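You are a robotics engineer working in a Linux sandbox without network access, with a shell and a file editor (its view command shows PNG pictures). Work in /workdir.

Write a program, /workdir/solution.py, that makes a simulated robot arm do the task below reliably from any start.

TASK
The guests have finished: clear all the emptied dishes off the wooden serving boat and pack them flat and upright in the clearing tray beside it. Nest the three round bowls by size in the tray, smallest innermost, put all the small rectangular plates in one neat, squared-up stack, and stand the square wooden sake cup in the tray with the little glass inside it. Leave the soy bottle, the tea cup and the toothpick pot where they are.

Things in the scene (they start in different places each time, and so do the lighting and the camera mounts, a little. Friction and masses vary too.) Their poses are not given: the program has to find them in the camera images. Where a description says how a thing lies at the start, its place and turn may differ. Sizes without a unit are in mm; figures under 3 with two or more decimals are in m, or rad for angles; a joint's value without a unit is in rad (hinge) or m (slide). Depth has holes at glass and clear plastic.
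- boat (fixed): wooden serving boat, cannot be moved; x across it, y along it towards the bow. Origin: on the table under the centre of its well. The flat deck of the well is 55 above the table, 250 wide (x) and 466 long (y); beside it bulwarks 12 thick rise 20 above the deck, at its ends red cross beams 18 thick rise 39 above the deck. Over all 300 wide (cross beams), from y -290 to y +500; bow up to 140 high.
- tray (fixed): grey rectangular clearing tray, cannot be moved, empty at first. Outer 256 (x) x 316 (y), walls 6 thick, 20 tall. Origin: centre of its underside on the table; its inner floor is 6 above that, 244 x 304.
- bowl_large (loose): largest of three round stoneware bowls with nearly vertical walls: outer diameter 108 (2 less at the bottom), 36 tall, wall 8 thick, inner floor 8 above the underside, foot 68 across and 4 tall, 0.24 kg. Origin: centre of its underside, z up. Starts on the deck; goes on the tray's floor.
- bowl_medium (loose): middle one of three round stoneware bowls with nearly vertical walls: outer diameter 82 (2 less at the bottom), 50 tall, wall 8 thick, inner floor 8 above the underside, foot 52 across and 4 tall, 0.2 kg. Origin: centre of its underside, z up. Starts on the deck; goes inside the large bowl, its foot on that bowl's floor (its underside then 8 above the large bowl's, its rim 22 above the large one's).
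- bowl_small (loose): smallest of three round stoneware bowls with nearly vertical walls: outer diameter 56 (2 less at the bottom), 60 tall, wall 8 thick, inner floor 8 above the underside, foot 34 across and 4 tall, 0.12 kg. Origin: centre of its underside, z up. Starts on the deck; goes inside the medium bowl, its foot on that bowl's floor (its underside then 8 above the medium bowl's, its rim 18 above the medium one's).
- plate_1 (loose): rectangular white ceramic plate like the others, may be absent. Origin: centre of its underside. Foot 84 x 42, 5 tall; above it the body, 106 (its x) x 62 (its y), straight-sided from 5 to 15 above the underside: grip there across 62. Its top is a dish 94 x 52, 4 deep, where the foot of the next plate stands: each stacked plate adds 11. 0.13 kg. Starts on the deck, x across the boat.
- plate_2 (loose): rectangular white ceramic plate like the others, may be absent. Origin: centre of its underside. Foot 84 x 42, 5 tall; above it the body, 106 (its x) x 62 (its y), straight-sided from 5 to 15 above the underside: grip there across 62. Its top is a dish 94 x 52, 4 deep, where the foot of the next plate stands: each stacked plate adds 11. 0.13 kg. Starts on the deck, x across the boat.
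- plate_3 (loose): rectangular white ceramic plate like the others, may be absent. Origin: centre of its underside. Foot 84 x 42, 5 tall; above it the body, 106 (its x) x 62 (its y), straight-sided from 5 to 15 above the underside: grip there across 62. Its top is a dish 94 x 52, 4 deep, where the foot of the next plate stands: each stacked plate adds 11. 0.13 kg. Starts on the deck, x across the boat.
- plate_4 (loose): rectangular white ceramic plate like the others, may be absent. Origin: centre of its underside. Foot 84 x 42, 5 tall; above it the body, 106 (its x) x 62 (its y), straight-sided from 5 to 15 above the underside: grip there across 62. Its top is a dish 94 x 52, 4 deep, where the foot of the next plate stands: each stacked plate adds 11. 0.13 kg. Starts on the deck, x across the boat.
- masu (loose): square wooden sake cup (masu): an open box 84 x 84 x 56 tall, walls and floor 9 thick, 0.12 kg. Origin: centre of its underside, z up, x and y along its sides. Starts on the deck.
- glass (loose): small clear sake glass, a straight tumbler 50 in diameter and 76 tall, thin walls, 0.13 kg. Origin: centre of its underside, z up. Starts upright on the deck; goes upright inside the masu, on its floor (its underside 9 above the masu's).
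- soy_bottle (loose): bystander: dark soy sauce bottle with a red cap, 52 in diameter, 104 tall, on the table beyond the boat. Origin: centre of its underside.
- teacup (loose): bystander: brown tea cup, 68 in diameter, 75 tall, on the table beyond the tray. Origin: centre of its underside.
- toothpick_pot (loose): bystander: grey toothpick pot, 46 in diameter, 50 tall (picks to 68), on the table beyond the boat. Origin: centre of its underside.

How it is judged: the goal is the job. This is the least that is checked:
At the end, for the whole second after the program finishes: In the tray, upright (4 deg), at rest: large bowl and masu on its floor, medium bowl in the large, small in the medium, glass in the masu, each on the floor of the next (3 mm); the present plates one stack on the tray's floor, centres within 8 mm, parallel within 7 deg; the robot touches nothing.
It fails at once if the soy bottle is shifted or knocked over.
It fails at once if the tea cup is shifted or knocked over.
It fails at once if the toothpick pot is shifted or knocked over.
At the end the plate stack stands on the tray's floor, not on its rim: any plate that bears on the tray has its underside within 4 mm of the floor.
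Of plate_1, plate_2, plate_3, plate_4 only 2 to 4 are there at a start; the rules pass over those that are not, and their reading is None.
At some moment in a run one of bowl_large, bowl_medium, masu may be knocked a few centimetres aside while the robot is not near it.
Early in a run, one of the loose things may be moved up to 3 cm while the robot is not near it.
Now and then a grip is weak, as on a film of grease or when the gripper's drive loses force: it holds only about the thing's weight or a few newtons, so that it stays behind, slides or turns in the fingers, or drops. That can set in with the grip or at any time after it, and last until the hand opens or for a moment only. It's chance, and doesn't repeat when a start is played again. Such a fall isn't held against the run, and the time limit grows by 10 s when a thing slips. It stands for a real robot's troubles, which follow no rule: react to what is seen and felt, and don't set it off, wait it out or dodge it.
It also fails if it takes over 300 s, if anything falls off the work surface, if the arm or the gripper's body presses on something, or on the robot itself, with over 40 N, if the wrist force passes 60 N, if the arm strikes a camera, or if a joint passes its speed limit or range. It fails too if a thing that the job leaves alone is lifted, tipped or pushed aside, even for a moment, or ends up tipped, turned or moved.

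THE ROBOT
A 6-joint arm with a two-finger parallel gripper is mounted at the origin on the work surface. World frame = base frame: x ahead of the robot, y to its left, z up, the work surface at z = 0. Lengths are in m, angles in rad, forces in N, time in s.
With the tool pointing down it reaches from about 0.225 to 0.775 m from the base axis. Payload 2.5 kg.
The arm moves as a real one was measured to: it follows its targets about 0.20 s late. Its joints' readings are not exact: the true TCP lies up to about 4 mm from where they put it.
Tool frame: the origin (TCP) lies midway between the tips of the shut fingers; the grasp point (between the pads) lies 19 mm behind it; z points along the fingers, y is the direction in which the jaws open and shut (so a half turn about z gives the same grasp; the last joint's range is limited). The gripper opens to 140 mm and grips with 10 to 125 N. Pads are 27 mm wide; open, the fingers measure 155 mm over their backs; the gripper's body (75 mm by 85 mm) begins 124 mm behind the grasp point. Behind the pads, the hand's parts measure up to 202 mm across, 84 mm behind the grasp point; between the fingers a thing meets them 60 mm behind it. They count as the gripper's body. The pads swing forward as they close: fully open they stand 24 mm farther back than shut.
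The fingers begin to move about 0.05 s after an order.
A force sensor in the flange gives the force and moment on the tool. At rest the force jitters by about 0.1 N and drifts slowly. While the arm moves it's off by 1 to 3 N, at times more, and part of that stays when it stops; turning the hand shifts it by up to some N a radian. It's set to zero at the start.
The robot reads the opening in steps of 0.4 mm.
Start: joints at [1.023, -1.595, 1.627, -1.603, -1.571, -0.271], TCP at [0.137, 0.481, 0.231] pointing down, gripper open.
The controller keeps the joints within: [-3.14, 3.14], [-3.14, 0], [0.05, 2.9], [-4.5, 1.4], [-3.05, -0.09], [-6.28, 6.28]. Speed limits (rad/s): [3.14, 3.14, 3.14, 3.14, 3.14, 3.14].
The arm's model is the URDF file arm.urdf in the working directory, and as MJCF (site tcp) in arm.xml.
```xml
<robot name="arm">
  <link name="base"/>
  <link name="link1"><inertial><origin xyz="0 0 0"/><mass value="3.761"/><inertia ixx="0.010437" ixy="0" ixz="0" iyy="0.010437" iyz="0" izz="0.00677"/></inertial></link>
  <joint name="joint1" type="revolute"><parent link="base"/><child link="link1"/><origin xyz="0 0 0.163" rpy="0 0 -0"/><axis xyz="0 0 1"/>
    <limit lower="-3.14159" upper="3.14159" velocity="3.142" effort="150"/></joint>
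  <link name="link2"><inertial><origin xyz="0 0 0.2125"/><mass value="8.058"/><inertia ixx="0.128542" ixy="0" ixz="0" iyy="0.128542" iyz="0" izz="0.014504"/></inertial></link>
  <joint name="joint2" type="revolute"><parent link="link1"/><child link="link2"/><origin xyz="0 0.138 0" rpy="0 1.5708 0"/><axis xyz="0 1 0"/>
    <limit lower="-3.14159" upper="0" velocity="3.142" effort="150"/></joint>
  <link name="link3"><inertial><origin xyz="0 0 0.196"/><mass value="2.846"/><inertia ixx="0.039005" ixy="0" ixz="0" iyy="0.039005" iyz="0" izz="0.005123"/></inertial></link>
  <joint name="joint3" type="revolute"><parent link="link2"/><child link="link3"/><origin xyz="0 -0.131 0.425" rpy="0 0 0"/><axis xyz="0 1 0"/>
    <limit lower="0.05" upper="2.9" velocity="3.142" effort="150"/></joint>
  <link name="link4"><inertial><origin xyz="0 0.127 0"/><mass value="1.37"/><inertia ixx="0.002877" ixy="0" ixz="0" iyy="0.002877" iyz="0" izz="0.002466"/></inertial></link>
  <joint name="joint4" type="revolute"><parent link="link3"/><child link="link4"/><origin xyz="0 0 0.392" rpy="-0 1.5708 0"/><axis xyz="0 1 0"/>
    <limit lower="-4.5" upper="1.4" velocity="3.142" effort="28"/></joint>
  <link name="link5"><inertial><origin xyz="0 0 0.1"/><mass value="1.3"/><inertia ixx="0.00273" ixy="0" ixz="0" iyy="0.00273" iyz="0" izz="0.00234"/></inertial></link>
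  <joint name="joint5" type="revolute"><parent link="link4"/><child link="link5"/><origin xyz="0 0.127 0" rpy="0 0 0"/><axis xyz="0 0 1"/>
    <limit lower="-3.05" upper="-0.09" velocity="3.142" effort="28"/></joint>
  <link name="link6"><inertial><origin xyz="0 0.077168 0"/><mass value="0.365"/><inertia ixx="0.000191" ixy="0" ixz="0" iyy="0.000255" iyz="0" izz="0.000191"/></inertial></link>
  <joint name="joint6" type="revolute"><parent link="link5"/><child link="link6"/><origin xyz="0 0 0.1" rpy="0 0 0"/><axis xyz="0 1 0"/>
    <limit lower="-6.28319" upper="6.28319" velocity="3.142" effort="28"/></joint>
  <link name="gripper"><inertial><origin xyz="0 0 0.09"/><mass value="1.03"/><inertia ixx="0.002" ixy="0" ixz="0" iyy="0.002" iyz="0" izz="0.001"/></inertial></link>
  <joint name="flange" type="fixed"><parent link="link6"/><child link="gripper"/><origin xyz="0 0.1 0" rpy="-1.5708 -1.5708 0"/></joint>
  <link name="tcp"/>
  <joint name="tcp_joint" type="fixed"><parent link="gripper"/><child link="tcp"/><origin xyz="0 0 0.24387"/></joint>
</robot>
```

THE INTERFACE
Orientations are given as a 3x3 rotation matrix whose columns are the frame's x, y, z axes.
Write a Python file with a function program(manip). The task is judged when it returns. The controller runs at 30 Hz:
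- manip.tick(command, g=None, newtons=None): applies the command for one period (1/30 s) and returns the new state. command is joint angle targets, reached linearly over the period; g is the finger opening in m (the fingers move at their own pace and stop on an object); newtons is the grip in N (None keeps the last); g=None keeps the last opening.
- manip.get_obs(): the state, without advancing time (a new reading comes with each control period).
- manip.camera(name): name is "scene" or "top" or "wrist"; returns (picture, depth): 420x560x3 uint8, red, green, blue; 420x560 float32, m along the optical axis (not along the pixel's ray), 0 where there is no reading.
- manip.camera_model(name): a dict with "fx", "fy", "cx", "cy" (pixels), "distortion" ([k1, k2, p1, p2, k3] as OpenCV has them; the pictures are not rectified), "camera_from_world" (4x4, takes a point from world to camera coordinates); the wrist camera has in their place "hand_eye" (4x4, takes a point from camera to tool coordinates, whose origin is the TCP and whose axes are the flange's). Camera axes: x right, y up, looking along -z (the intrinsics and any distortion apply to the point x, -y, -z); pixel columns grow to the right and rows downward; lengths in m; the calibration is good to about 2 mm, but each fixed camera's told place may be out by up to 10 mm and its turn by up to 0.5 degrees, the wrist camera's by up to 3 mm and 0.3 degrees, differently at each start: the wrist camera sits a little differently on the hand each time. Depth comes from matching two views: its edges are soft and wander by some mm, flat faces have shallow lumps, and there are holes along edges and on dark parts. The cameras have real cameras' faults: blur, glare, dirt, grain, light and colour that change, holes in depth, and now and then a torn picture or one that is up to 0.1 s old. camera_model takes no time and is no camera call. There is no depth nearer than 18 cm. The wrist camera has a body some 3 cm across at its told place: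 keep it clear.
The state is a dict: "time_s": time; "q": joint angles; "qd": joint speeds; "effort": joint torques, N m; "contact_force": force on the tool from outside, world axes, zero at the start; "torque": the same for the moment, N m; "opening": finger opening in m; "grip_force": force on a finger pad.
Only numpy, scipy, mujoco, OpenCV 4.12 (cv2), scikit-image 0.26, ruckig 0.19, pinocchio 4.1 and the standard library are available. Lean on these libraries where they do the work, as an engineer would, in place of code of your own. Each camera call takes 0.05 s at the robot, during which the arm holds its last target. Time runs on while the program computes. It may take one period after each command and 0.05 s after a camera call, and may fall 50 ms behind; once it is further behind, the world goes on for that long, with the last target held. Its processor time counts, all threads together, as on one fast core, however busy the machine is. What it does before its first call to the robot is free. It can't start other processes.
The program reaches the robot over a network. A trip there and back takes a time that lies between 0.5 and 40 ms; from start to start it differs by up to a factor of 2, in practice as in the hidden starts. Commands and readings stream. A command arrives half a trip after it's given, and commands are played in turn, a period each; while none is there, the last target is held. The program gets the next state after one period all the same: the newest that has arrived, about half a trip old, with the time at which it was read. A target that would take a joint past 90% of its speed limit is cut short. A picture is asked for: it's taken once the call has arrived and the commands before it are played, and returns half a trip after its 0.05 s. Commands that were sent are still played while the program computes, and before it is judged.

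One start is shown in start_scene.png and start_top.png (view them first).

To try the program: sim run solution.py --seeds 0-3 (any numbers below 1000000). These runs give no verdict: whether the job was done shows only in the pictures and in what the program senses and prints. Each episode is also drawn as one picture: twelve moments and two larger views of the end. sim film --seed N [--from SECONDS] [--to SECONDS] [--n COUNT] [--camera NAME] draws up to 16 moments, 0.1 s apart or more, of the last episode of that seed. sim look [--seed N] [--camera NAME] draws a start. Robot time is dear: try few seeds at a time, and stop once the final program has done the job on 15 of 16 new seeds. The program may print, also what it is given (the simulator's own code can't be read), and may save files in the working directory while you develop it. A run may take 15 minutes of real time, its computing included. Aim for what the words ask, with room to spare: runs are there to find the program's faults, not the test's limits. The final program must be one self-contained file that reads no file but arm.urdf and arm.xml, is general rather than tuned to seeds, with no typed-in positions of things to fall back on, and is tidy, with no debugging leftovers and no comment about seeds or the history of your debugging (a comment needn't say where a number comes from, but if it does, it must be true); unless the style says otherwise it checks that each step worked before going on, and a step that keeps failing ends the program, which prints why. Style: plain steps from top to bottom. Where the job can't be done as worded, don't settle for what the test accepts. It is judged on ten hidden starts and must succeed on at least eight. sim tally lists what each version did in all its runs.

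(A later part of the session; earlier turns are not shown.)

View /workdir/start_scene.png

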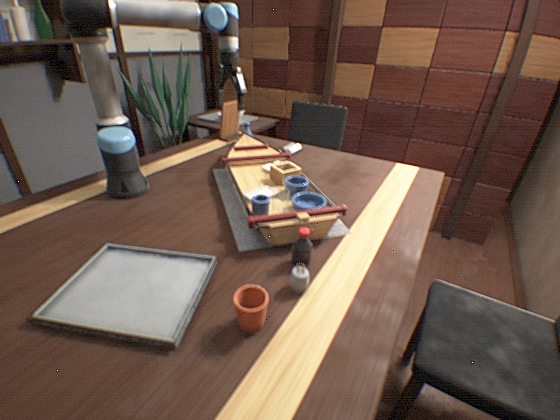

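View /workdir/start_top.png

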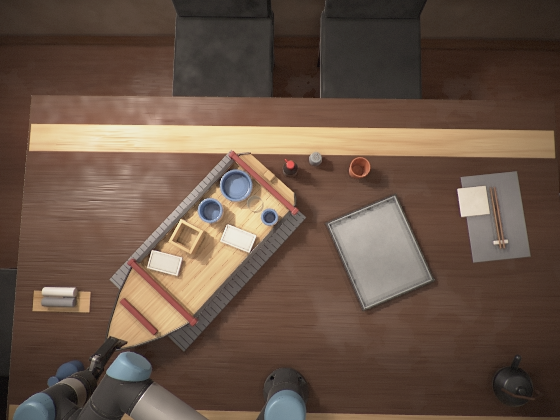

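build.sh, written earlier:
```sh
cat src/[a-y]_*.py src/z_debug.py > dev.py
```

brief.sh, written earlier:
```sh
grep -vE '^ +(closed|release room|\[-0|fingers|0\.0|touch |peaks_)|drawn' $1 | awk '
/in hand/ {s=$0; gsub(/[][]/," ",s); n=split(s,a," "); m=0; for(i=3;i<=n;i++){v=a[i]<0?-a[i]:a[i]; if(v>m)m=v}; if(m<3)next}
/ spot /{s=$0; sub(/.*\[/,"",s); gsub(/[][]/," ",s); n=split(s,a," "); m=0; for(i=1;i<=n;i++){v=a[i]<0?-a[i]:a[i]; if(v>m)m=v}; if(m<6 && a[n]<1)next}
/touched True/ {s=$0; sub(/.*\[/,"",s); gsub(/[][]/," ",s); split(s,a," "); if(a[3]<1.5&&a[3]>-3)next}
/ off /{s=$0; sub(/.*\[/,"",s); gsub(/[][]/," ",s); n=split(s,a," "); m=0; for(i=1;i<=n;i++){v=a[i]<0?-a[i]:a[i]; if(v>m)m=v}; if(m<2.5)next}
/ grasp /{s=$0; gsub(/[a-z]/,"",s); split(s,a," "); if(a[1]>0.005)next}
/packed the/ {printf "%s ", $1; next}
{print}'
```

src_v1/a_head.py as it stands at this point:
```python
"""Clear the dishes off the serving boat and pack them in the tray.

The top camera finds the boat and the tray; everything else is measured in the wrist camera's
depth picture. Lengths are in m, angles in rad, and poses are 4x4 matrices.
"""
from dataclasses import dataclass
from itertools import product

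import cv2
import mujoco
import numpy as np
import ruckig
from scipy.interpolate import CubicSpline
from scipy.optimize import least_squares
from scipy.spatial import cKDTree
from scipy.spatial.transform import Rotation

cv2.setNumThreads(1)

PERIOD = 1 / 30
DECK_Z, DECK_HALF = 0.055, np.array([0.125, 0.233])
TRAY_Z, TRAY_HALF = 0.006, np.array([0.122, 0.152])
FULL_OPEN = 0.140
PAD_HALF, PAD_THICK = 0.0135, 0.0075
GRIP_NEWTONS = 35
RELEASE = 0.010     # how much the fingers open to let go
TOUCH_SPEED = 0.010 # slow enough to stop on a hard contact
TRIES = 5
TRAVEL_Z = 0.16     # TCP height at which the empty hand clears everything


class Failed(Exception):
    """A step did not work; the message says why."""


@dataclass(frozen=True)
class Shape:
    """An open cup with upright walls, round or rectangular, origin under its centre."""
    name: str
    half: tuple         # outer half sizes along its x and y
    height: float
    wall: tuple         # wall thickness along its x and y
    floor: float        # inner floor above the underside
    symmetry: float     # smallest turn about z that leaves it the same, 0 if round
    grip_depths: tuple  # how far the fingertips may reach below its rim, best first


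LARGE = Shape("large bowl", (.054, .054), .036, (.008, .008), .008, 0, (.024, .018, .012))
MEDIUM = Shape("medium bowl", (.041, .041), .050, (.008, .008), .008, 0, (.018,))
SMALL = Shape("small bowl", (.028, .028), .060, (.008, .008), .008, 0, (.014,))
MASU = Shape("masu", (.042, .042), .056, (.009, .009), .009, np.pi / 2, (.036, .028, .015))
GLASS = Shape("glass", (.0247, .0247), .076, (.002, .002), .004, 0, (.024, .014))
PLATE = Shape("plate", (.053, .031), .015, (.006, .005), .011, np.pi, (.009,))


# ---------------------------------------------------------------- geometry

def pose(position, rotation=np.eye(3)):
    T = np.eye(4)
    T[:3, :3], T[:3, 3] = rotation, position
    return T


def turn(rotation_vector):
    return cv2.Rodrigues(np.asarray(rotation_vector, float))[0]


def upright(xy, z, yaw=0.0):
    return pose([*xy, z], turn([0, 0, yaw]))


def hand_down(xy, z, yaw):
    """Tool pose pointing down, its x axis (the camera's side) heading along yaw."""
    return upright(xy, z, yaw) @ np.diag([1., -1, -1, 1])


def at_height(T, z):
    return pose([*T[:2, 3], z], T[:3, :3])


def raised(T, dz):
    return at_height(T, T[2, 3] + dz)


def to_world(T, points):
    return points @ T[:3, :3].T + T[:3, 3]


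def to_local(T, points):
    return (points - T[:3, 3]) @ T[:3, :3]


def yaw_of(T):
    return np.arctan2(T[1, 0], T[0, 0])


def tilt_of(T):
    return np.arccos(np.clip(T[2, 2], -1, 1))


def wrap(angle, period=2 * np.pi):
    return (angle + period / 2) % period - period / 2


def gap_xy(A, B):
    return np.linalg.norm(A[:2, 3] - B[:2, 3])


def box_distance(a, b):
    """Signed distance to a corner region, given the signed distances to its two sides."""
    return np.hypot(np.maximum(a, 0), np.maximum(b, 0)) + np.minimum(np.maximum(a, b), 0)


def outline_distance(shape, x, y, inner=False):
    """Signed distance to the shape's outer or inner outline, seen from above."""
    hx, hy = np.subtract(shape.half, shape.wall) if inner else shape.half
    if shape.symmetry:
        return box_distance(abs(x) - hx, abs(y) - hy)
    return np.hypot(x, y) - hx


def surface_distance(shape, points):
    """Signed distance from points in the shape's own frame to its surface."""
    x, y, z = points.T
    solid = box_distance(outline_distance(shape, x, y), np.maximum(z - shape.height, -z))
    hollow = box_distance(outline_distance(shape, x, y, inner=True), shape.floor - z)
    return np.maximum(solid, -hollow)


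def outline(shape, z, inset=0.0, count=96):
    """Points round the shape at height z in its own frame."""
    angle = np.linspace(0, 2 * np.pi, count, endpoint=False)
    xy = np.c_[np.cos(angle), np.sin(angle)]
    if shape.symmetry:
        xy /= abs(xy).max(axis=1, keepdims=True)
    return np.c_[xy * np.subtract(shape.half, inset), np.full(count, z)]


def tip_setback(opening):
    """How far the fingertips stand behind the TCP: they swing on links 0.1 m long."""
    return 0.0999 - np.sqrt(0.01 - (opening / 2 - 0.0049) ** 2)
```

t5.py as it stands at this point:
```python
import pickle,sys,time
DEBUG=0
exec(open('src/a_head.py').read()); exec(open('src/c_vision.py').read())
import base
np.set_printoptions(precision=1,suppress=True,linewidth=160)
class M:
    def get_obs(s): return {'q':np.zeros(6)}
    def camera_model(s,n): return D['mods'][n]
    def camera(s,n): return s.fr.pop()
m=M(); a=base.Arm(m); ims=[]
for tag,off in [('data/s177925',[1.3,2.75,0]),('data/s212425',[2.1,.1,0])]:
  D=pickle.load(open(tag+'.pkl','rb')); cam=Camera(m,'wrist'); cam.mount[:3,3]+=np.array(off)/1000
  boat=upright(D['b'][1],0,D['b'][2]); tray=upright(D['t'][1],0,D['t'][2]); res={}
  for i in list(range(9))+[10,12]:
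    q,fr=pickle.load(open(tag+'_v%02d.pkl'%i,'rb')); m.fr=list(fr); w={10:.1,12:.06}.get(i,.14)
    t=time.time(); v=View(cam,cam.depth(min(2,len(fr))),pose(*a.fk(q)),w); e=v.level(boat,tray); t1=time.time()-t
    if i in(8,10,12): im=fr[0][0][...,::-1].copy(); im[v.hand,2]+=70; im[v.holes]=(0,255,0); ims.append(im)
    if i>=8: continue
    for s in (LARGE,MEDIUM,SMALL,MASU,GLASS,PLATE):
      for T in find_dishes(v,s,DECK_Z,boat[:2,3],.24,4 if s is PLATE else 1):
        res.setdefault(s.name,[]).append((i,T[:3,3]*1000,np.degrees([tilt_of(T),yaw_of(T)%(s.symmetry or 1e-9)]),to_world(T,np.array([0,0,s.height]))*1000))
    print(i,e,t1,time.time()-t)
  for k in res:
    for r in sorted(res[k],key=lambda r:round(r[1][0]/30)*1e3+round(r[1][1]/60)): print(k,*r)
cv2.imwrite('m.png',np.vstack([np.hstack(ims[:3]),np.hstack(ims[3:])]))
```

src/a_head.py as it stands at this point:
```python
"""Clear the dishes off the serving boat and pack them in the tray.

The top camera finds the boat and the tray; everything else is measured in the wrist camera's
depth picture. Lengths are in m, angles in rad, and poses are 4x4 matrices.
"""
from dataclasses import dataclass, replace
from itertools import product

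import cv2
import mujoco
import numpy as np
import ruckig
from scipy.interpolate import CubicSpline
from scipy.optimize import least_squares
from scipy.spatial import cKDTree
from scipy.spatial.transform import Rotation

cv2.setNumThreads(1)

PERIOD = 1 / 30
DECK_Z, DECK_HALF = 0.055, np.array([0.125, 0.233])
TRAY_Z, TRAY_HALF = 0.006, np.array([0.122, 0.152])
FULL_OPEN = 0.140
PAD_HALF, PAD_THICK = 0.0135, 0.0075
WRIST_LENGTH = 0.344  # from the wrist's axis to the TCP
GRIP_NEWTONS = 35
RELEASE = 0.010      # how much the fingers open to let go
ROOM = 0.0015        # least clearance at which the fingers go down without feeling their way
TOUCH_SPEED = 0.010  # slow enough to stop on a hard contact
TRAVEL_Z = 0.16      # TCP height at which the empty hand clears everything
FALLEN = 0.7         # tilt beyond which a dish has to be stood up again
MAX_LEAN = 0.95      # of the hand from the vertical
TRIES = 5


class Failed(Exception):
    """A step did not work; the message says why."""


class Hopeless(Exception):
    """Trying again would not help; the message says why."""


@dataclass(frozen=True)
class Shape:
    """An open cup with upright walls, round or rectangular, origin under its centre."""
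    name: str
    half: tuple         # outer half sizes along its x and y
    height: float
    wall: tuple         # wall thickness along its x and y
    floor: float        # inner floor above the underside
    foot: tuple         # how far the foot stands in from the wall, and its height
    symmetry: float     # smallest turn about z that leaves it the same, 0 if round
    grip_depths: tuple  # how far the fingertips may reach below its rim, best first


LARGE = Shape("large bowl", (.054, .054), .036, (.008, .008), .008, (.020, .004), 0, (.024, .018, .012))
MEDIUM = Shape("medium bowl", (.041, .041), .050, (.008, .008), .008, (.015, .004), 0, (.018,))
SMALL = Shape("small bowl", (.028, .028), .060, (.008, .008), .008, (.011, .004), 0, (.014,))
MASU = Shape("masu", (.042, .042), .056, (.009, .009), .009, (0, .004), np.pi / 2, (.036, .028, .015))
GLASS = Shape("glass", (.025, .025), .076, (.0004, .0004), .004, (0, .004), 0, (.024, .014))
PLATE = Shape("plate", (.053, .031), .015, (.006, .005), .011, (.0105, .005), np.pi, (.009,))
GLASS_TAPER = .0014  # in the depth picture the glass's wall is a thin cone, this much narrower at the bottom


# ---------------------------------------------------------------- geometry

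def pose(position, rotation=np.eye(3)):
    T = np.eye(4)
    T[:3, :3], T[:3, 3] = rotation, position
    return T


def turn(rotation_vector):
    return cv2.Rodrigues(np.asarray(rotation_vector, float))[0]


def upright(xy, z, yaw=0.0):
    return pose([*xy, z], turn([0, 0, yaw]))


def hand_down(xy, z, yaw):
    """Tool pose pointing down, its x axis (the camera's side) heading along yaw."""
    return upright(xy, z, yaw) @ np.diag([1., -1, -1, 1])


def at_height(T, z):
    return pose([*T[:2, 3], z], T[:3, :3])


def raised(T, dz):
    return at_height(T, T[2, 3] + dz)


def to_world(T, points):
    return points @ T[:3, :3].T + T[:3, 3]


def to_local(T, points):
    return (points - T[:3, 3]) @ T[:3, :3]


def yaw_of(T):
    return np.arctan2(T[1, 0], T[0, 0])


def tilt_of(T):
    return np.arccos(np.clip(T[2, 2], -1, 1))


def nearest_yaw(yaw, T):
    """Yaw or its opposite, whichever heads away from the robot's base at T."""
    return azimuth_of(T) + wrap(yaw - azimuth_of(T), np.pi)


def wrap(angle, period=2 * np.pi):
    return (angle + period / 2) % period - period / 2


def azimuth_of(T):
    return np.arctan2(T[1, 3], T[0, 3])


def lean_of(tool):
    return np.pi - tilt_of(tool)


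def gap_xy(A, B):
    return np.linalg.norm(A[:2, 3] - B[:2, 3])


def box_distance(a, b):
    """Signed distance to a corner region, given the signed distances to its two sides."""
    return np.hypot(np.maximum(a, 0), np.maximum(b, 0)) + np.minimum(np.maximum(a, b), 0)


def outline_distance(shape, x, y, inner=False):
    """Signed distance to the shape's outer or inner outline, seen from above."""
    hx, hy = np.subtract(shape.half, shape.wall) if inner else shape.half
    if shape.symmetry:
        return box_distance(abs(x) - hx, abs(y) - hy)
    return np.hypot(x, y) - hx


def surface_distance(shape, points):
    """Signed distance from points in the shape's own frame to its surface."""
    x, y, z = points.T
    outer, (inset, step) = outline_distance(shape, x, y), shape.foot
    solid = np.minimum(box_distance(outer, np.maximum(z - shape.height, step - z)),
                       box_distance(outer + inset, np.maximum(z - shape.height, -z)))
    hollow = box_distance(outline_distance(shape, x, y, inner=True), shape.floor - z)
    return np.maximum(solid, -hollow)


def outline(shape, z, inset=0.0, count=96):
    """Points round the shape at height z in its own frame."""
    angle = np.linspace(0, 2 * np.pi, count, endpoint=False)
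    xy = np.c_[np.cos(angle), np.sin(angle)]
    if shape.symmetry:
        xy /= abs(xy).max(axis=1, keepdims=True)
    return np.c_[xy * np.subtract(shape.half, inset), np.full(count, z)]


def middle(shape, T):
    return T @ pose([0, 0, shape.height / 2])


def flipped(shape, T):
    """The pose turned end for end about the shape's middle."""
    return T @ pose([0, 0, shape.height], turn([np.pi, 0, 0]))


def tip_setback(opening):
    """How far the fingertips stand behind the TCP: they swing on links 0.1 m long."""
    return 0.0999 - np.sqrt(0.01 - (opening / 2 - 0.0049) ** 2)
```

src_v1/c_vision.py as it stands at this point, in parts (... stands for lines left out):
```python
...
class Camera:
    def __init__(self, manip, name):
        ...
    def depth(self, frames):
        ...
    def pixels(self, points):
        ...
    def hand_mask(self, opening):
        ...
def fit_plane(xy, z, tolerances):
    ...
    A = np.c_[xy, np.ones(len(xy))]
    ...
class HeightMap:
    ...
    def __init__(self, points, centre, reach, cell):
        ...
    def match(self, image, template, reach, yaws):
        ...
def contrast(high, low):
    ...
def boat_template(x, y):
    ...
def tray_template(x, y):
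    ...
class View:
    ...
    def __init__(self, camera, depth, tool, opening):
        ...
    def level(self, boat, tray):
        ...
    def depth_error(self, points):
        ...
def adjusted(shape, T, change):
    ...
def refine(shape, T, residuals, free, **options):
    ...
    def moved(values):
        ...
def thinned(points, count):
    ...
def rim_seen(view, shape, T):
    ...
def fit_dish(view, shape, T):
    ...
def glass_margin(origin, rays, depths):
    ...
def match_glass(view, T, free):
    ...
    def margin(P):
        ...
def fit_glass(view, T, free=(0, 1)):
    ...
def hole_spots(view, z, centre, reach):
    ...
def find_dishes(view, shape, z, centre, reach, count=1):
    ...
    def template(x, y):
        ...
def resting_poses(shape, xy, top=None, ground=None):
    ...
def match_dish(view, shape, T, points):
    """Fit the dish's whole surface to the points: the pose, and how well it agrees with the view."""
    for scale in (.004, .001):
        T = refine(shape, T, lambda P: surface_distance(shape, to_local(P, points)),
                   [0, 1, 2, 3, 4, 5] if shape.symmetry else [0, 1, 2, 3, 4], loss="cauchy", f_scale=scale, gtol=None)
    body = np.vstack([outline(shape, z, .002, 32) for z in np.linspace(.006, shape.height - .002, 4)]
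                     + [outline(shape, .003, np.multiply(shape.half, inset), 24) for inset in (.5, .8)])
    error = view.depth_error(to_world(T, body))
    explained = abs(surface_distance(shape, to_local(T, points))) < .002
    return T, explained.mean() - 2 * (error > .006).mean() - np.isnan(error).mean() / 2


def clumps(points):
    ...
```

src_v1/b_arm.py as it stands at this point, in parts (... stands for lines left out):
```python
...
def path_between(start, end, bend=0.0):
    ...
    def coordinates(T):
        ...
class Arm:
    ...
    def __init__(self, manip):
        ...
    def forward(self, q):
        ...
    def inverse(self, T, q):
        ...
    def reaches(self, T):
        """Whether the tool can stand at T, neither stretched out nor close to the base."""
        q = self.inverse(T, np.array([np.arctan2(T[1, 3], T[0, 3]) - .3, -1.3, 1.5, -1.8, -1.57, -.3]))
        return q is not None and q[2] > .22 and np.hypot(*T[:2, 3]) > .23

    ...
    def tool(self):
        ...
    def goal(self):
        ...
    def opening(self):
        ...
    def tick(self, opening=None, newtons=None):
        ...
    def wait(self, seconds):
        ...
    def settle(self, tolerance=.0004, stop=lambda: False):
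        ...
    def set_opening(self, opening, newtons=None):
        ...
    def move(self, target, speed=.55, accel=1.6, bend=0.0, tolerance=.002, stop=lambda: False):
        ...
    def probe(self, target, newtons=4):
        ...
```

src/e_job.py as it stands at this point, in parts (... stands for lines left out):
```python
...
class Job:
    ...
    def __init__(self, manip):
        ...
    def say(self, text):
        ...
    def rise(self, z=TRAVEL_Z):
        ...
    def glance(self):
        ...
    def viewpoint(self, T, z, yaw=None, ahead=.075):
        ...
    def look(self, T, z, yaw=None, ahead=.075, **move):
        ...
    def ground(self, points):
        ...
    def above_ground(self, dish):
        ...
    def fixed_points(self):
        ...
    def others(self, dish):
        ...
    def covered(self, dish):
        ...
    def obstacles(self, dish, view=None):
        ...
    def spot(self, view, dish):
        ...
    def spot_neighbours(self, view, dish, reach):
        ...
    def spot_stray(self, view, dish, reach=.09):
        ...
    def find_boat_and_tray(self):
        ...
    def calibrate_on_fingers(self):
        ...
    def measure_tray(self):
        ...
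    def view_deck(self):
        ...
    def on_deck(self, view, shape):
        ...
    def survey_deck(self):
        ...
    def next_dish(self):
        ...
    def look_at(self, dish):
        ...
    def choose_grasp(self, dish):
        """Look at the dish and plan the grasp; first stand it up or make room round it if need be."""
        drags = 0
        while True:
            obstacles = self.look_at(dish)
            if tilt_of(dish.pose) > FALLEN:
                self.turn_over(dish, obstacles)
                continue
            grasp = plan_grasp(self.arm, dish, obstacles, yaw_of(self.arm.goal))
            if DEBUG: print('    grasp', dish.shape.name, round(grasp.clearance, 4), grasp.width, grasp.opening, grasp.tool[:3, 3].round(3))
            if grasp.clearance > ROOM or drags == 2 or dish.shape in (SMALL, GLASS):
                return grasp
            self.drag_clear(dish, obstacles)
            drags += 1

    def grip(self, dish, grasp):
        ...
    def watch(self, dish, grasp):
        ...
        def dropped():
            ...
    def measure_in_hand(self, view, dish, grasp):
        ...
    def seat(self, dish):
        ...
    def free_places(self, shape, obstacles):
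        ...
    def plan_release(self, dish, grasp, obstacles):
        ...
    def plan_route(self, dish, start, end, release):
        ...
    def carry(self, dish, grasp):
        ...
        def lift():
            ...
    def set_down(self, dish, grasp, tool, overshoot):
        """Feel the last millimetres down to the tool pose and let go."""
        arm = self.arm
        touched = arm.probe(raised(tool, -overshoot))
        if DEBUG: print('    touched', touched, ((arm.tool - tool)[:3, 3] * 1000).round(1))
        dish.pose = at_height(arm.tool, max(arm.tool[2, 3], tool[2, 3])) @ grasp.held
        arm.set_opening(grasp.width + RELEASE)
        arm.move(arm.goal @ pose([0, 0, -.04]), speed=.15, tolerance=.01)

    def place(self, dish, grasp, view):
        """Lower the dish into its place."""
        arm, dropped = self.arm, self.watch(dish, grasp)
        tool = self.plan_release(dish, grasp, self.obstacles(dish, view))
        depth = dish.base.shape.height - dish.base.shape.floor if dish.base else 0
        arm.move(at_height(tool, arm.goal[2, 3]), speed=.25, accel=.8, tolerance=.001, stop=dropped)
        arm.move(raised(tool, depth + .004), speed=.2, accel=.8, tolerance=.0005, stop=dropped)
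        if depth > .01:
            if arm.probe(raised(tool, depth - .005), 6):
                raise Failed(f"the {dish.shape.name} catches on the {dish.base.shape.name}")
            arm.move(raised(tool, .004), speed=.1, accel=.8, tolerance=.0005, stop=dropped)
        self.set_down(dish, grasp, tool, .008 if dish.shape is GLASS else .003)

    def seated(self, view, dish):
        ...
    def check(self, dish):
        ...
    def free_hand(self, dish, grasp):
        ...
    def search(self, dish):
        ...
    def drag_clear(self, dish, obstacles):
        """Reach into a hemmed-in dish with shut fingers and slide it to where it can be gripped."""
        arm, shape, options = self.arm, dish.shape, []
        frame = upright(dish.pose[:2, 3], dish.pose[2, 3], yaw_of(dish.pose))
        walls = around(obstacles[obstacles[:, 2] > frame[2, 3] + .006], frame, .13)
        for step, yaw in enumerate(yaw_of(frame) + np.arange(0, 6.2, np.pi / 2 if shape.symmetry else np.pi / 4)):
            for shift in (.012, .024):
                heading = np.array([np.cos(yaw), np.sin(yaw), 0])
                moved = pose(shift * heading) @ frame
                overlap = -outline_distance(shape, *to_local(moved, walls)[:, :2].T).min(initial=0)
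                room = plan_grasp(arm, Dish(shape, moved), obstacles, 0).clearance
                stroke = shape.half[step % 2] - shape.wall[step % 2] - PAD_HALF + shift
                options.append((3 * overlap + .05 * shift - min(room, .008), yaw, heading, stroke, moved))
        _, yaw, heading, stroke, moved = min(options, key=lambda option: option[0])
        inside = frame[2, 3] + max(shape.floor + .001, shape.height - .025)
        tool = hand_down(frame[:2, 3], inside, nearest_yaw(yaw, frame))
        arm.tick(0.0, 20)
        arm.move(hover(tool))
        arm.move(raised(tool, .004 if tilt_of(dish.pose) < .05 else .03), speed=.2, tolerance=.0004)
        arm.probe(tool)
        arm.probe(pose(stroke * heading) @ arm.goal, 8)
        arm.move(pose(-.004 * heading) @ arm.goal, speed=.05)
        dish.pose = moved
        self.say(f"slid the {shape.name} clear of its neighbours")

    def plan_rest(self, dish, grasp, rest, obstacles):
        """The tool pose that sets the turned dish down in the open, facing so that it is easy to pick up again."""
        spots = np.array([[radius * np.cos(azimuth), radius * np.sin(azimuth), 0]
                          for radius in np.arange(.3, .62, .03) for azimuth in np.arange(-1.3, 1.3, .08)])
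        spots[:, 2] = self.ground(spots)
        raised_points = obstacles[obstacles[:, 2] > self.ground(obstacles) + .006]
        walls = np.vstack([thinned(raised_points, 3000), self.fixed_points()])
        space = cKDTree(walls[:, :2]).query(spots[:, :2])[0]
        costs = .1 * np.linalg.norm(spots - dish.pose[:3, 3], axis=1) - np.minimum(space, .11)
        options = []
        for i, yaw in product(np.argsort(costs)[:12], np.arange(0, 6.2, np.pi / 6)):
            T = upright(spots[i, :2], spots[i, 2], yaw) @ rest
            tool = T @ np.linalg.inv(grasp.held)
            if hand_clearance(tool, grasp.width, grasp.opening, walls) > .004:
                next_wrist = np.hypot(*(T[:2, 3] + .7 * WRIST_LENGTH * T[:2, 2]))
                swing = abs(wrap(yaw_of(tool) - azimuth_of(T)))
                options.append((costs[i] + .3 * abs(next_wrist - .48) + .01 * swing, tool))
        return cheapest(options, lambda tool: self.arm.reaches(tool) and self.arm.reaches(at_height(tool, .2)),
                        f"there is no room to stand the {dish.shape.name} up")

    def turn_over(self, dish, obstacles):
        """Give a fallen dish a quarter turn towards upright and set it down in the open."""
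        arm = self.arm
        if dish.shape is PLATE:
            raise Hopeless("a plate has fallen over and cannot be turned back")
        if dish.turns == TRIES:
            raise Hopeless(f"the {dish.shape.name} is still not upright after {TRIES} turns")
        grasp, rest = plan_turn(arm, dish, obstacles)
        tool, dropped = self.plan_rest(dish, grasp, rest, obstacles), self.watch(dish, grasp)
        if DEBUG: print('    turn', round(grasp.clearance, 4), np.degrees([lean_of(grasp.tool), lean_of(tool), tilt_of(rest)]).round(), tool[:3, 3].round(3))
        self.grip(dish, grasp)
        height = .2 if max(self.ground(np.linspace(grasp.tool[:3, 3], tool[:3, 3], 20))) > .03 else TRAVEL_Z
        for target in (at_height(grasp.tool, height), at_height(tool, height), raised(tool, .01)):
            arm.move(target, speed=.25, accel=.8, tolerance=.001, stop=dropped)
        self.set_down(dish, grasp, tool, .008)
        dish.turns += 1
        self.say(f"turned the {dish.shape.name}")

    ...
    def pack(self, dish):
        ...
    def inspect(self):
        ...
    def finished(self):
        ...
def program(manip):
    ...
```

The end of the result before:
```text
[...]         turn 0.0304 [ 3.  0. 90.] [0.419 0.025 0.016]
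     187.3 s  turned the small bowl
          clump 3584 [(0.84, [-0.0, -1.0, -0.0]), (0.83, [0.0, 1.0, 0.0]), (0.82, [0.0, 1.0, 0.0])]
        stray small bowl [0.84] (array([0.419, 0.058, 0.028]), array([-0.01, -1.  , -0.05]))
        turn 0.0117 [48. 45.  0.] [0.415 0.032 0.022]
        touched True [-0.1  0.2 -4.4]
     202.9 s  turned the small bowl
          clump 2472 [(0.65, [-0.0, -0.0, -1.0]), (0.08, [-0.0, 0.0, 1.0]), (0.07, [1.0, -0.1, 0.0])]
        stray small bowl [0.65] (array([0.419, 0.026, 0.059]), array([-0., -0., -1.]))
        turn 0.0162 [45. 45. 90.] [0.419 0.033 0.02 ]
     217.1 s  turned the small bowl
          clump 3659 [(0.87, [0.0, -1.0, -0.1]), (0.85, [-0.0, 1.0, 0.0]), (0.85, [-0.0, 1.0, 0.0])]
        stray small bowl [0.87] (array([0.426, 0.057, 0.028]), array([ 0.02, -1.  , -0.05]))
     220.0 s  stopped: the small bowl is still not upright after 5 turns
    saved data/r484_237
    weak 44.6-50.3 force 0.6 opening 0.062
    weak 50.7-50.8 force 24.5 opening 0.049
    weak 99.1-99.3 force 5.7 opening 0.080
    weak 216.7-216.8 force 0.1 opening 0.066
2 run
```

```bash
cd /workdir; cat > t14.py <<'E'
exec(open('off.py').read())
DEBUG=0; im=np.full((800,1600,3),255,'u1')
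def prof(tag,t,name,k):
    V=load(tag); i=int(np.argmin([abs(v['t']-t) for v in V])); w=mk(V[i]); w.level(job.boat,job.tray)
    d=[d for d in job.dishes if d.shape.name==name][0]; job.spot_stray(w,d,.2); L=to_local(d.pose,w.points[w.solid]); r=np.hypot(L[:,0],L[:,1]); L,r=L[r<.05],r[r<.05]; print(V[i]['t'],d.pose[:3,2])
    g=np.dstack(np.meshgrid(np.arange(0,.05,.0002),[0],np.arange(-.01,.07,.0002))).reshape(3,-1) if 0 else np.array([(a,0,b) for a in np.arange(0,.05,.00025) for b in np.arange(-.01,.07,.00025)])
    for p in g[abs(surface_distance(d.shape,g))<.00013]: cv2.circle(im,(int(k*400+p[0]*8000),int(680-p[2]*8000)),1,(0,0,255),-1)
    for a,z in zip(r,L[:,2]): cv2.circle(im,(int(k*400+a*8000),int(680-z*8000)),0,(0,0,0),-1)
prof('r473_415',113,'medium bowl',0); prof('r473_415',128.5,'medium bowl',1); prof('r484_237',205,'small bowl',2); prof('r484_237',150,'small bowl',3)
cv2.imwrite('m.png',im)
E
OMP_NUM_THREADS=1 python3 t14.py
```

View /workdir/m.png

```text
113.0833 [-0. -0. -1.]
129.6833 [0.5 0.9 0. ]
205.3417 [-0.  0. -1.]
149.0583 [ 1.  -0.2 -0.1]
```

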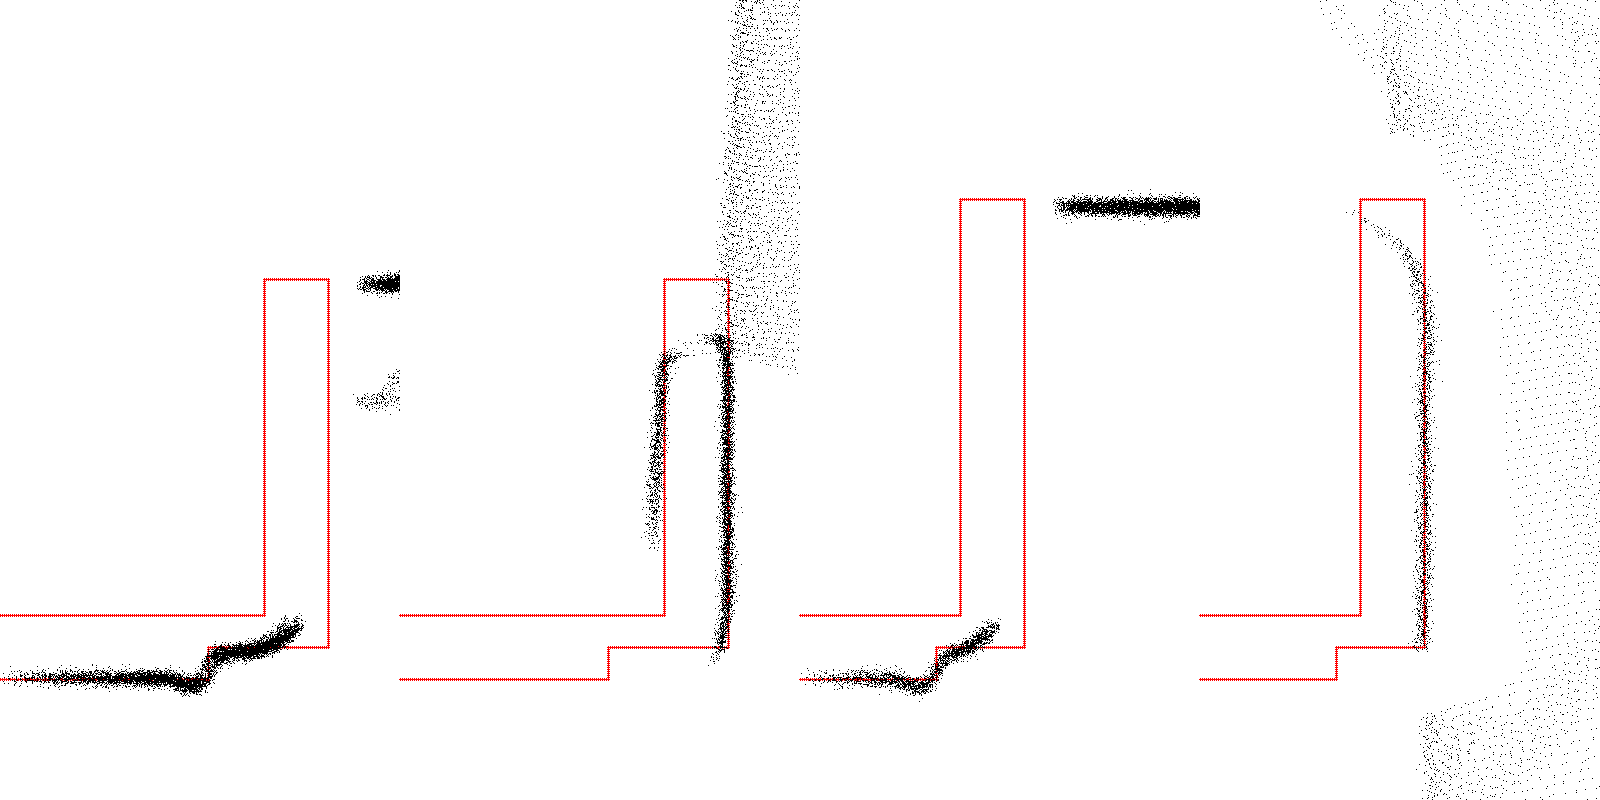

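```bash
cd /workdir; python3 - <<'E'
exec(open('ed.py').read())
f='src/e_job.py'; h='src/a_head.py'
sub(h,"(.020, .004)","(.020, .004, .009)","(.015, .004)","(.015, .004, .009)","(.011, .004)","(.011, .004, .009)",".009, (0, .004)",".009, (0, 0, 0)",".004, (0, .004)",".004, (0, 0, 0)","(.0105, .005)","(.0105, .005, 0)",
"# how far the foot stands in from the wall, and its height","# how far it stands in from the wall, its height, the radius of the corner above it")
between(h,"    outer, (inset","    hollow =",'''    outer, (inset, step, corner) = outline_distance(shape, x, y), shape.foot
    body = np.maximum(box_distance(outer + corner, step + corner - z) - corner, box_distance(outer, z - shape.height))
    solid = np.minimum(body, box_distance(outer + inset, np.maximum(z - shape.height, -z)))
''')
sub('src/c_vision.py',"np.linspace(.006, shape.height - .002, 4)","np.linspace(.012, shape.height - .002, 4)")
sub('src/b_arm.py',"q[2] > .22 and",".22 < q[2] < 2.6 and")
between(f,"        options = []\n        for i, yaw in product(np.argsort","    def turn_over",'''        options = []
        for i, yaw in product(np.argsort(costs)[:20], np.arange(0, 6.2, np.pi / 6)):
            T = upright(spots[i, :2], spots[i, 2], yaw) @ rest
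            tools = [T @ np.linalg.inv(grasp.held)]
            if tilt_of(T) > FALLEN:  # the next turn begins with the hand leaning towards its mouth
                centre, mouth = middle(dish.shape, T)[:3, 3], np.arctan2(T[1, 2], T[0, 2])
                tools.append(hand_down(centre[:2], centre[2] - .009, mouth) @ pose([0, 0, 0], turn([0, -np.pi / 4, 0])))
            if all(hand_clearance(tool, grasp.width, grasp.opening, walls) > .008 for tool in tools):
                options.append((costs[i] + .01 * abs(wrap(yaw_of(tools[0]) - azimuth_of(T))), tools))
        return cheapest(options, lambda tools: all(self.arm.reaches(tool) and self.arm.reaches(at_height(tool, .2))
                                                   for tool in tools),
                        f"there is no room to stand the {dish.shape.name} up")[0]

''')
sub(f,"or dish.shape in (SMALL, GLASS):","or dish.shape in (SMALL, GLASS) or tilt_of(dish.pose) > .05:",
"raised(tool, .004 if tilt_of(dish.pose) < .05 else .03)","raised(tool, .004)",
"raised(tool, .01)):","raised(tool, .012)):",
"        dish.pose = at_height(arm.tool, max(arm.tool[2, 3], tool[2, 3])) @ grasp.held\n","        dish.pose = at_height(arm.tool, max(arm.tool[2, 3], tool[2, 3])) @ grasp.held\n",
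"        dish.turns += 1\n","        dish.pose = tool @ grasp.held\n        dish.turns += 1\n")
E
sh build.sh; OMP_NUM_THREADS=1 python3 - <<'E'
exec(open('t14.py').read().replace('DEBUG=0','DEBUG=1').replace("cv2.imwrite","[prof('r484_237',t,'small bowl',3) for t in (151,165,190)];cv2.imwrite"))
T=hand_down((0,0),0,0)@pose([0,0,0],turn([0,-np.pi/4,0])); print(T[:3,2])
E
```

```text
      clump 7837 [(0.87, [0.0, -0.0, -1.0]), (0.85, [0.0, -0.0, -1.0]), (0.4, [-0.0, -0.9, -0.4])]
    stray medium bowl [0.9] (array([0.5, 0.2, 0.1]), array([ 0., -0., -1.]))
113.0833 [ 0. -0. -1.]
      clump 5557 [(0.98, [0.5, 0.9, 0.0]), (0.97, [0.5, 0.9, 0.0]), (0.85, [0.5, 0.9, 0.0])]
    stray medium bowl [1.] (array([0.3, 0. , 0. ]), array([0.5, 0.9, 0.1]))
129.6833 [0.5 0.9 0. ]
      clump 2471 [(0.85, [-0.0, 0.0, -1.0]), (0.2, [0.9, -0.3, -0.0]), (0.18, [0.3, 1.0, -0.0])]
    stray small bowl [0.8] (array([0.4, 0. , 0.1]), array([-0.,  0., -1.]))
205.3417 [-0.  0. -1.]
      clump 2011 [(0.89, [-1.0, 0.2, 0.0]), (0.88, [-1.0, 0.2, 0.0]), (0.88, [-1.0, 0.2, 0.0])]
    stray small bowl [0.9] (array([ 0.5, -0.2,  0. ]), array([-1. ,  0.2,  0.1]))
149.0583 [-1.   0.2  0. ]
      clump 3555 [(0.93, [-1.0, 0.2, 0.0]), (0.92, [-1.0, 0.2, 0.0]), (0.92, [-1.0, 0.2, 0.0])]
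    stray small bowl [0.9] (array([ 0.5, -0.2,  0. ]), array([-1. ,  0.2,  0. ]))
151.2583 [-1.   0.2  0. ]
      clump 3614 [(1.01, [0.0, 1.0, 0.0]), (0.99, [0.0, 1.0, 0.0]), (0.99, [0.0, 1.0, 0.0])]
    stray small bowl [1.] (array([ 0.4, -0. ,  0. ]), array([0., 1., 0.]))
165.6 [0. 1. 0.]
      clump 3582 [(1.0, [0.0, 1.0, 0.0]), (0.99, [0.0, 1.0, 0.0]), (0.99, [0.0, 1.0, 0.0])]
    stray small bowl [1.] (array([ 0.4, -0. ,  0. ]), array([0., 1., 0.]))
190.0 [0. 1. 0.]
[-0.7  0.  -0.7]
```

```bash
cd /workdir; rm data/r*; (cat dev.py; echo "SAB.update({'masu':[55],'small bowl':[72],'plate':[-9,85]})") > drop.py; (cat dev.py; echo "SAB.update({'large bowl':[60],'glass':[25],'medium bowl':[80]})") > drop2.py; (sim run drop.py --seeds 3,9 > out.txt; sim run drop2.py --seeds 10,12 > out2.txt); sh brief.sh out.txt; sh brief.sh out2.txt
```

```text
seed 3: ran (150.62 s, 17.11 s of it while the program computed)
  peaks (forces smoothed over 0.04 s; joint_speed as a share of its limit): {'wrist_N': 17.29, 'joint_speed': 0.67}
  printed:
    yaw 0.8775220329257793 7
      12.2 s  found the bowls, the masu, the glass and 4 plates
      22.0 s  the masu slipped out of the fingers
          clump 5805 [(0.93, [-0.0, 0.0, 1.0]), (0.92, [-0.0, 0.0, 1.0]), (0.92, [-0.0, -0.0, 1.0])]
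        stray masu [0.93] (array([0.371, 0.278, 0.055]), array([-0.,  0.,  1.]))
41.8         in hand [-0.6  0.3  4.2] [-0.2  1.3  0. ]
        spot masu [-26.7  80.    0. ] 0.1
        touched True [-0.   0.  -3.5]
58.6 73.4 89.5        >>> test drop at [ 0.553 -0.213  0.151] 96.6833
      97.1 s  the small bowl has moved in the fingers
        stray small bowl [] False
        stray small bowl [] False
        stray small bowl [] False
          clump 1901 [(0.9, [0.0, -0.0, 1.0]), (0.25, [-0.0, 0.0, -1.0]), (0.22, [0.2, 0.2, 1.0])]
        stray small bowl [0.9] (array([ 0.568, -0.231,  0.006]), array([ 0.01, -0.02,  1.  ]))
118.0 134.3        >>> test drop at [ 0.546 -0.235  0.111] 142.6667
     143.0 s  the plate slipped out of the fingers
       glass overlap 0.89
        spot plate [-2.7  6.7  0. ] 0.2
          clump 683 [(0.93, [0.3, -0.9, 0.4]), (0.43, [-0.3, 0.9, -0.3]), (0.19, [0.3, -0.8, 0.5])]
        stray plate [0.93] (array([ 0.483, -0.296,  0.048]), array([ 0.3 , -0.88,  0.36]))
          clump 1660 [(1.0, [0.3, -0.9, 0.4]), (0.05, [0.4, -0.6, -0.7]), (-0.1, [-0.3, 0.2, 0.9])]
        stray plate [1.] (array([ 0.484, -0.298,  0.043]), array([ 0.29, -0.88,  0.37]))
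     148.2 s  stopped: a plate has fallen over and cannot be turned back
    saved data/r460_243
    weak 21.5-21.9 force 6.0 opening 0.083
seed 9: ran (181.09 s, 14.71 s of it while the program computed)
  peaks (forces smoothed over 0.04 s; joint_speed as a share of its limit): {'wrist_N': 24.67, 'joint_speed': 0.66}
  printed:
    yaw 0.9921837383214519 6
      12.0 s  found the bowls, the masu, the glass and 2 plates
       >>> test drop at [0.498 0.332 0.158] 21.775
      22.1 s  the masu slipped out of the fingers
        spot small bowl [ 5.4 -9.5 -0.2] 0.1
          clump 7725 [(0.26, [-0.1, -0.2, 1.0]), (0.24, [0.0, -0.1, 1.0]), (0.19, [-0.1, -0.2, 1.0])]
        stray masu [0.26] (array([0.539, 0.254, 0.109]), array([-0.11, -0.15,  0.98]))
          clump 7725 [(0.26, [-0.1, -0.2, 1.0]), (0.24, [0.0, -0.1, 1.0]), (0.19, [-0.1, -0.2, 1.0])]
        stray masu [0.26] (array([0.539, 0.254, 0.109]), array([-0.11, -0.15,  0.98]))
          clump 6584 [(0.81, [-0.1, -0.2, 1.0]), (0.81, [-0.1, -0.2, 1.0]), (0.8, [-0.1, -0.2, 1.0])]
        stray masu [0.81] (array([0.539, 0.254, 0.1  ]), array([-0.11, -0.15,  0.98]))
          clump 12295 [(1.01, [-0.1, -0.2, 1.0]), (0.22, [0.0, -0.0, 1.0]), (0.21, [-0.1, -0.1, 1.0])]
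        stray masu [1.01] (array([0.539, 0.255, 0.101]), array([-0.11, -0.15,  0.98]))
43.3         spot masu [-63.8  53.4  -0. ] 0.1
61.1 76.0 92.8        >>> test drop at [ 0.445 -0.198  0.151] 99.7833
     100.2 s  the small bowl has moved in the fingers
        stray small bowl [] False
        stray small bowl [] False
        stray small bowl [] False
          clump 1857 [(0.84, [-0.8, 0.6, 0.2]), (0.81, [0.8, -0.6, -0.2]), (0.43, [-0.9, 0.4, 0.1])]
        stray small bowl [0.84] (array([ 0.411, -0.203,  0.031]), array([-0.76,  0.61,  0.2 ]))
          clump 3900 [(1.01, [-0.8, 0.6, 0.2]), (1.0, [-0.8, 0.6, 0.2]), (1.0, [-0.8, 0.6, 0.2])]
        stray small bowl [1.01] (array([ 0.412, -0.206,  0.03 ]), array([-0.76,  0.62,  0.2 ]))
        turn 0.0028 [28. 30. 90.] [ 0.393 -0.013  0.018]
     118.7 s  turned the small bowl
          clump 3620 [(0.98, [-0.5, 0.9, 0.0]), (0.97, [-0.5, 0.9, 0.0]), (0.96, [-0.5, 0.9, 0.0])]
        stray small bowl [0.98] (array([ 0.408, -0.031,  0.025]), array([-0.52,  0.86,  0.04]))
        turn 0.0128 [43. 45.  0.] [ 0.322 -0.007  0.022]
     134.4 s  turned the small bowl
150.4 165.2        >>> test drop at [ 0.434 -0.251  0.111] 173.5917
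     173.9 s  the plate slipped out of the fingers
       glass overlap 0.89
          clump 4700 [(1.0, [0.1, 0.2, -1.0]), (1.0, [0.1, 0.2, -1.0]), (0.13, [-0.0, 0.1, -1.0])]
        stray plate [1.] (array([ 0.435, -0.367,  0.031]), array([ 0.06,  0.17, -0.98]))
          clump 6660 [(1.01, [0.1, 0.2, -1.0]), (0.13, [-0.0, 0.1, -1.0]), (0.13, [-0.0, 0.1, -1.0])]
        stray plate [1.01] (array([ 0.435, -0.366,  0.031]), array([ 0.06,  0.17, -0.98]))
     178.8 s  stopped: a plate has fallen over and cannot be turned back
    saved data/r484_237
    weak 111.7-111.9 force 0.1 opening 0.068
2 run
seed 10: ran (214.27 s, 13.51 s of it while the program computed)
  peaks (forces smoothed over 0.04 s; joint_speed as a share of its limit): {'wrist_N': 58.93, 'joint_speed': 0.69}
  printed:
    yaw 0.9784309678477399 6
      12.3 s  found the bowls, the masu, the glass and 2 plates
30.6        >>> test drop at [0.511 0.073 0.173] 36.175
       glass overlap 0.15
      36.5 s  the glass has moved in the fingers
        touched False [-0.   0.  -1.8]
        spot medium bowl [ 48.7 -13.7   0. ] 0.0
          ends 0.9836512261580381 0.9702058504875406
        stray glass [0.88] (array([0.473, 0.1  , 0.078]), array([-0.72,  0.69,  0.05]))
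          ends 0.9746556473829201 0.9394101876675603
        stray glass [0.87] (array([0.472, 0.101, 0.082]), array([-0.72,  0.7 , -0.07]))
        turn 0.0015 [25. 15. 90.] [0.328 0.017 0.014]
      57.8 s  turned the glass
          ends 0.9745186862967158 0.9699034639409426
        stray glass [0.87] (array([0.352, 0.05 , 0.022]), array([-0.49, -0.87,  0.07]))
        turn 0.0118 [41. 45.  0.] [0.292 0.018 0.03 ]
      74.3 s  turned the glass
92.2        >>> test drop at [0.488 0.077 0.128] 99.9083
     100.3 s  the large bowl slipped out of the fingers
          clump 7619 [(0.84, [-0.2, 0.1, 1.0]), (0.74, [0.1, -0.1, -1.0]), (0.74, [0.1, -0.1, -1.0])]
        stray large bowl [0.84] (array([0.502, 0.025, 0.082]), array([-0.15,  0.14,  0.98]))
          clump 14140 [(0.89, [-0.2, 0.1, 1.0]), (0.83, [-0.2, 0.1, 1.0]), (0.69, [0.1, -0.1, -1.0])]
        stray large bowl [0.89] (array([0.502, 0.024, 0.082]), array([-0.15,  0.14,  0.98]))
117.6        >>> test drop at [0.542 0.005 0.156] 125.475
     125.8 s  the medium bowl slipped out of the fingers
        spot glass [ -4.4 -10.1   0. ] 0.0
          clump 2094 [(0.67, [-0.1, -1.0, 0.0]), (0.67, [-0.1, -1.0, 0.0]), (0.39, [0.1, 1.0, -0.0])]
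        stray medium bowl [0.67] (array([ 0.465, -0.039,  0.038]), array([-0.09, -1.  ,  0.04]))
          clump 5083 [(0.87, [-0.1, -1.0, 0.1]), (0.77, [-0.1, -1.0, 0.0]), (0.76, [-0.1, -1.0, 0.0])]
        stray medium bowl [0.87] (array([ 0.467, -0.039,  0.038]), array([-0.1 , -0.99,  0.05]))
        turn 0.0296 [42. 45.  0.] [ 0.404 -0.07   0.014]
        touched True [ 0.2 -0.2  1.9]
     141.9 s  turned the medium bowl
157.8 173.4         touched True [ 0.2 -0.2  5.6]
189.6 205.3         spot glass [ 4.4 10.2 -0. ] 0.0
     211.9 s  all the dishes are packed
    saved data/r452_313
    weak 184.6-184.7 force 10.4 opening 0.061
seed 12: ran (102.65 s, 16.11 s of it while the program computed)
  peaks (forces smoothed over 0.04 s; joint_speed as a share of its limit): {'wrist_N': 36.26, 'joint_speed': 0.68}
  printed:
    yaw 0.8379377342785738 5
      12.8 s  found the bowls, the masu, the glass and 2 plates
32.2         spot large bowl [63.   4.1  0.1] 0.1
        spot medium bowl [ 6.3 -0.1  0. ] 0.1
        spot glass [11.9 -5.3  0. ] 0.0
       >>> test drop at [0.656 0.109 0.173] 38.2417
       glass overlap 0.56
      38.6 s  the glass has moved in the fingers
        touched False [-0.  -0.  -1.8]
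          ends 0.9815043156596794 0.9649446494464945
        stray glass [0.88] (array([0.683, 0.101, 0.066]), array([0.02, 0.71, 0.7 ]))
          ends 0.8693548387096774 0.8584603047313553
        stray glass [0.77] (array([0.682, 0.093, 0.081]), array([ 0.06,  1.  , -0.03]))
        turn -0.004 [47. 45.  0.] [ 0.452 -0.052  0.03 ]
      57.8 s  the glass slipped out of the fingers
        spot plate [10.  -4.9 -0.1] 0.1
          ends 0.9472817133443163 0.5806451612903226
        stray glass [0.85] (array([0.682, 0.105, 0.055]), array([ 0., -0.,  1.]))
79.1        >>> test drop at [ 0.593 -0.03   0.128] 86.9167
      87.3 s  the large bowl slipped out of the fingers
          clump 5511 [(0.48, [0.2, 0.1, 1.0]), (0.18, [0.2, 0.2, 1.0]), (-0.23, [-0.2, -0.1, -1.0])]
        stray large bowl [0.48] (array([ 0.592, -0.099,  0.007]), array([0.17, 0.11, 0.98]))
          clump 5511 [(0.48, [0.2, 0.1, 1.0]), (0.18, [0.2, 0.2, 1.0]), (-0.23, [-0.2, -0.1, -1.0])]
        stray large bowl [0.48] (array([ 0.592, -0.099,  0.007]), array([0.17, 0.11, 0.98]))
          clump 5621 [(0.28, [0.2, 0.1, 1.0]), (0.09, [0.2, 0.1, 1.0]), (-0.35, [-0.2, -0.1, -1.0])]
        stray large bowl [0.28] (array([ 0.598, -0.092,  0.013]), array([0.17, 0.1 , 0.98]))
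          clump 5621 [(0.28, [0.2, 0.1, 1.0]), (0.09, [0.2, 0.1, 1.0]), (-0.35, [-0.2, -0.1, -1.0])]
        stray large bowl [0.28] (array([ 0.598, -0.092,  0.013]), array([0.17, 0.1 , 0.98]))
          clump 5584 [(0.37, [0.2, 0.2, 1.0]), (-0.36, [-0.2, -0.1, -1.0]), (-0.36, [-0.2, -0.1, -1.0])]
        stray large bowl [0.37] (array([ 0.594, -0.098,  0.014]), array([0.19, 0.15, 0.97]))
          clump 5584 [(0.37, [0.2, 0.2, 1.0]), (-0.36, [-0.2, -0.1, -1.0]), (-0.36, [-0.2, -0.1, -1.0])]
        stray large bowl [0.37] (array([ 0.594, -0.098,  0.014]), array([0.19, 0.15, 0.97]))
          clump 695 [(0.11, [-0.2, -0.2, -1.0]), (0.07, [0.1, -0.6, -0.8]), (0.05, [0.4, 0.1, 0.9])]
          clump 524 [(0.54, [0.2, 0.1, 1.0]), (0.51, [0.2, 0.1, 1.0]), (-0.15, [0.2, -0.5, -0.8])]
        stray large bowl [0.11 0.54] (array([ 0.598, -0.101,  0.015]), array([0.16, 0.13, 0.98]))
          clump 695 [(0.11, [-0.2, -0.2, -1.0]), (0.07, [0.1, -0.6, -0.8]), (0.05, [0.4, 0.1, 0.9])]
          clump 524 [(0.54, [0.2, 0.1, 1.0]), (0.51, [0.2, 0.1, 1.0]), (-0.15, [0.2, -0.5, -0.8])]
        stray large bowl [0.11 0.54] (array([ 0.598, -0.101,  0.015]), array([0.16, 0.13, 0.98]))
        stray large bowl [] False
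        stray large bowl [] False
     100.6 s  stopped: the large bowl is nowhere to be seen
    saved data/r522_305
    weak 39.9-40.3 force 0.1 opening 0.054
    weak 40.7-42.6 force 0.1 opening 0.054
    weak 55.5-57.1 force 2.8 opening 0.062
2 run
```

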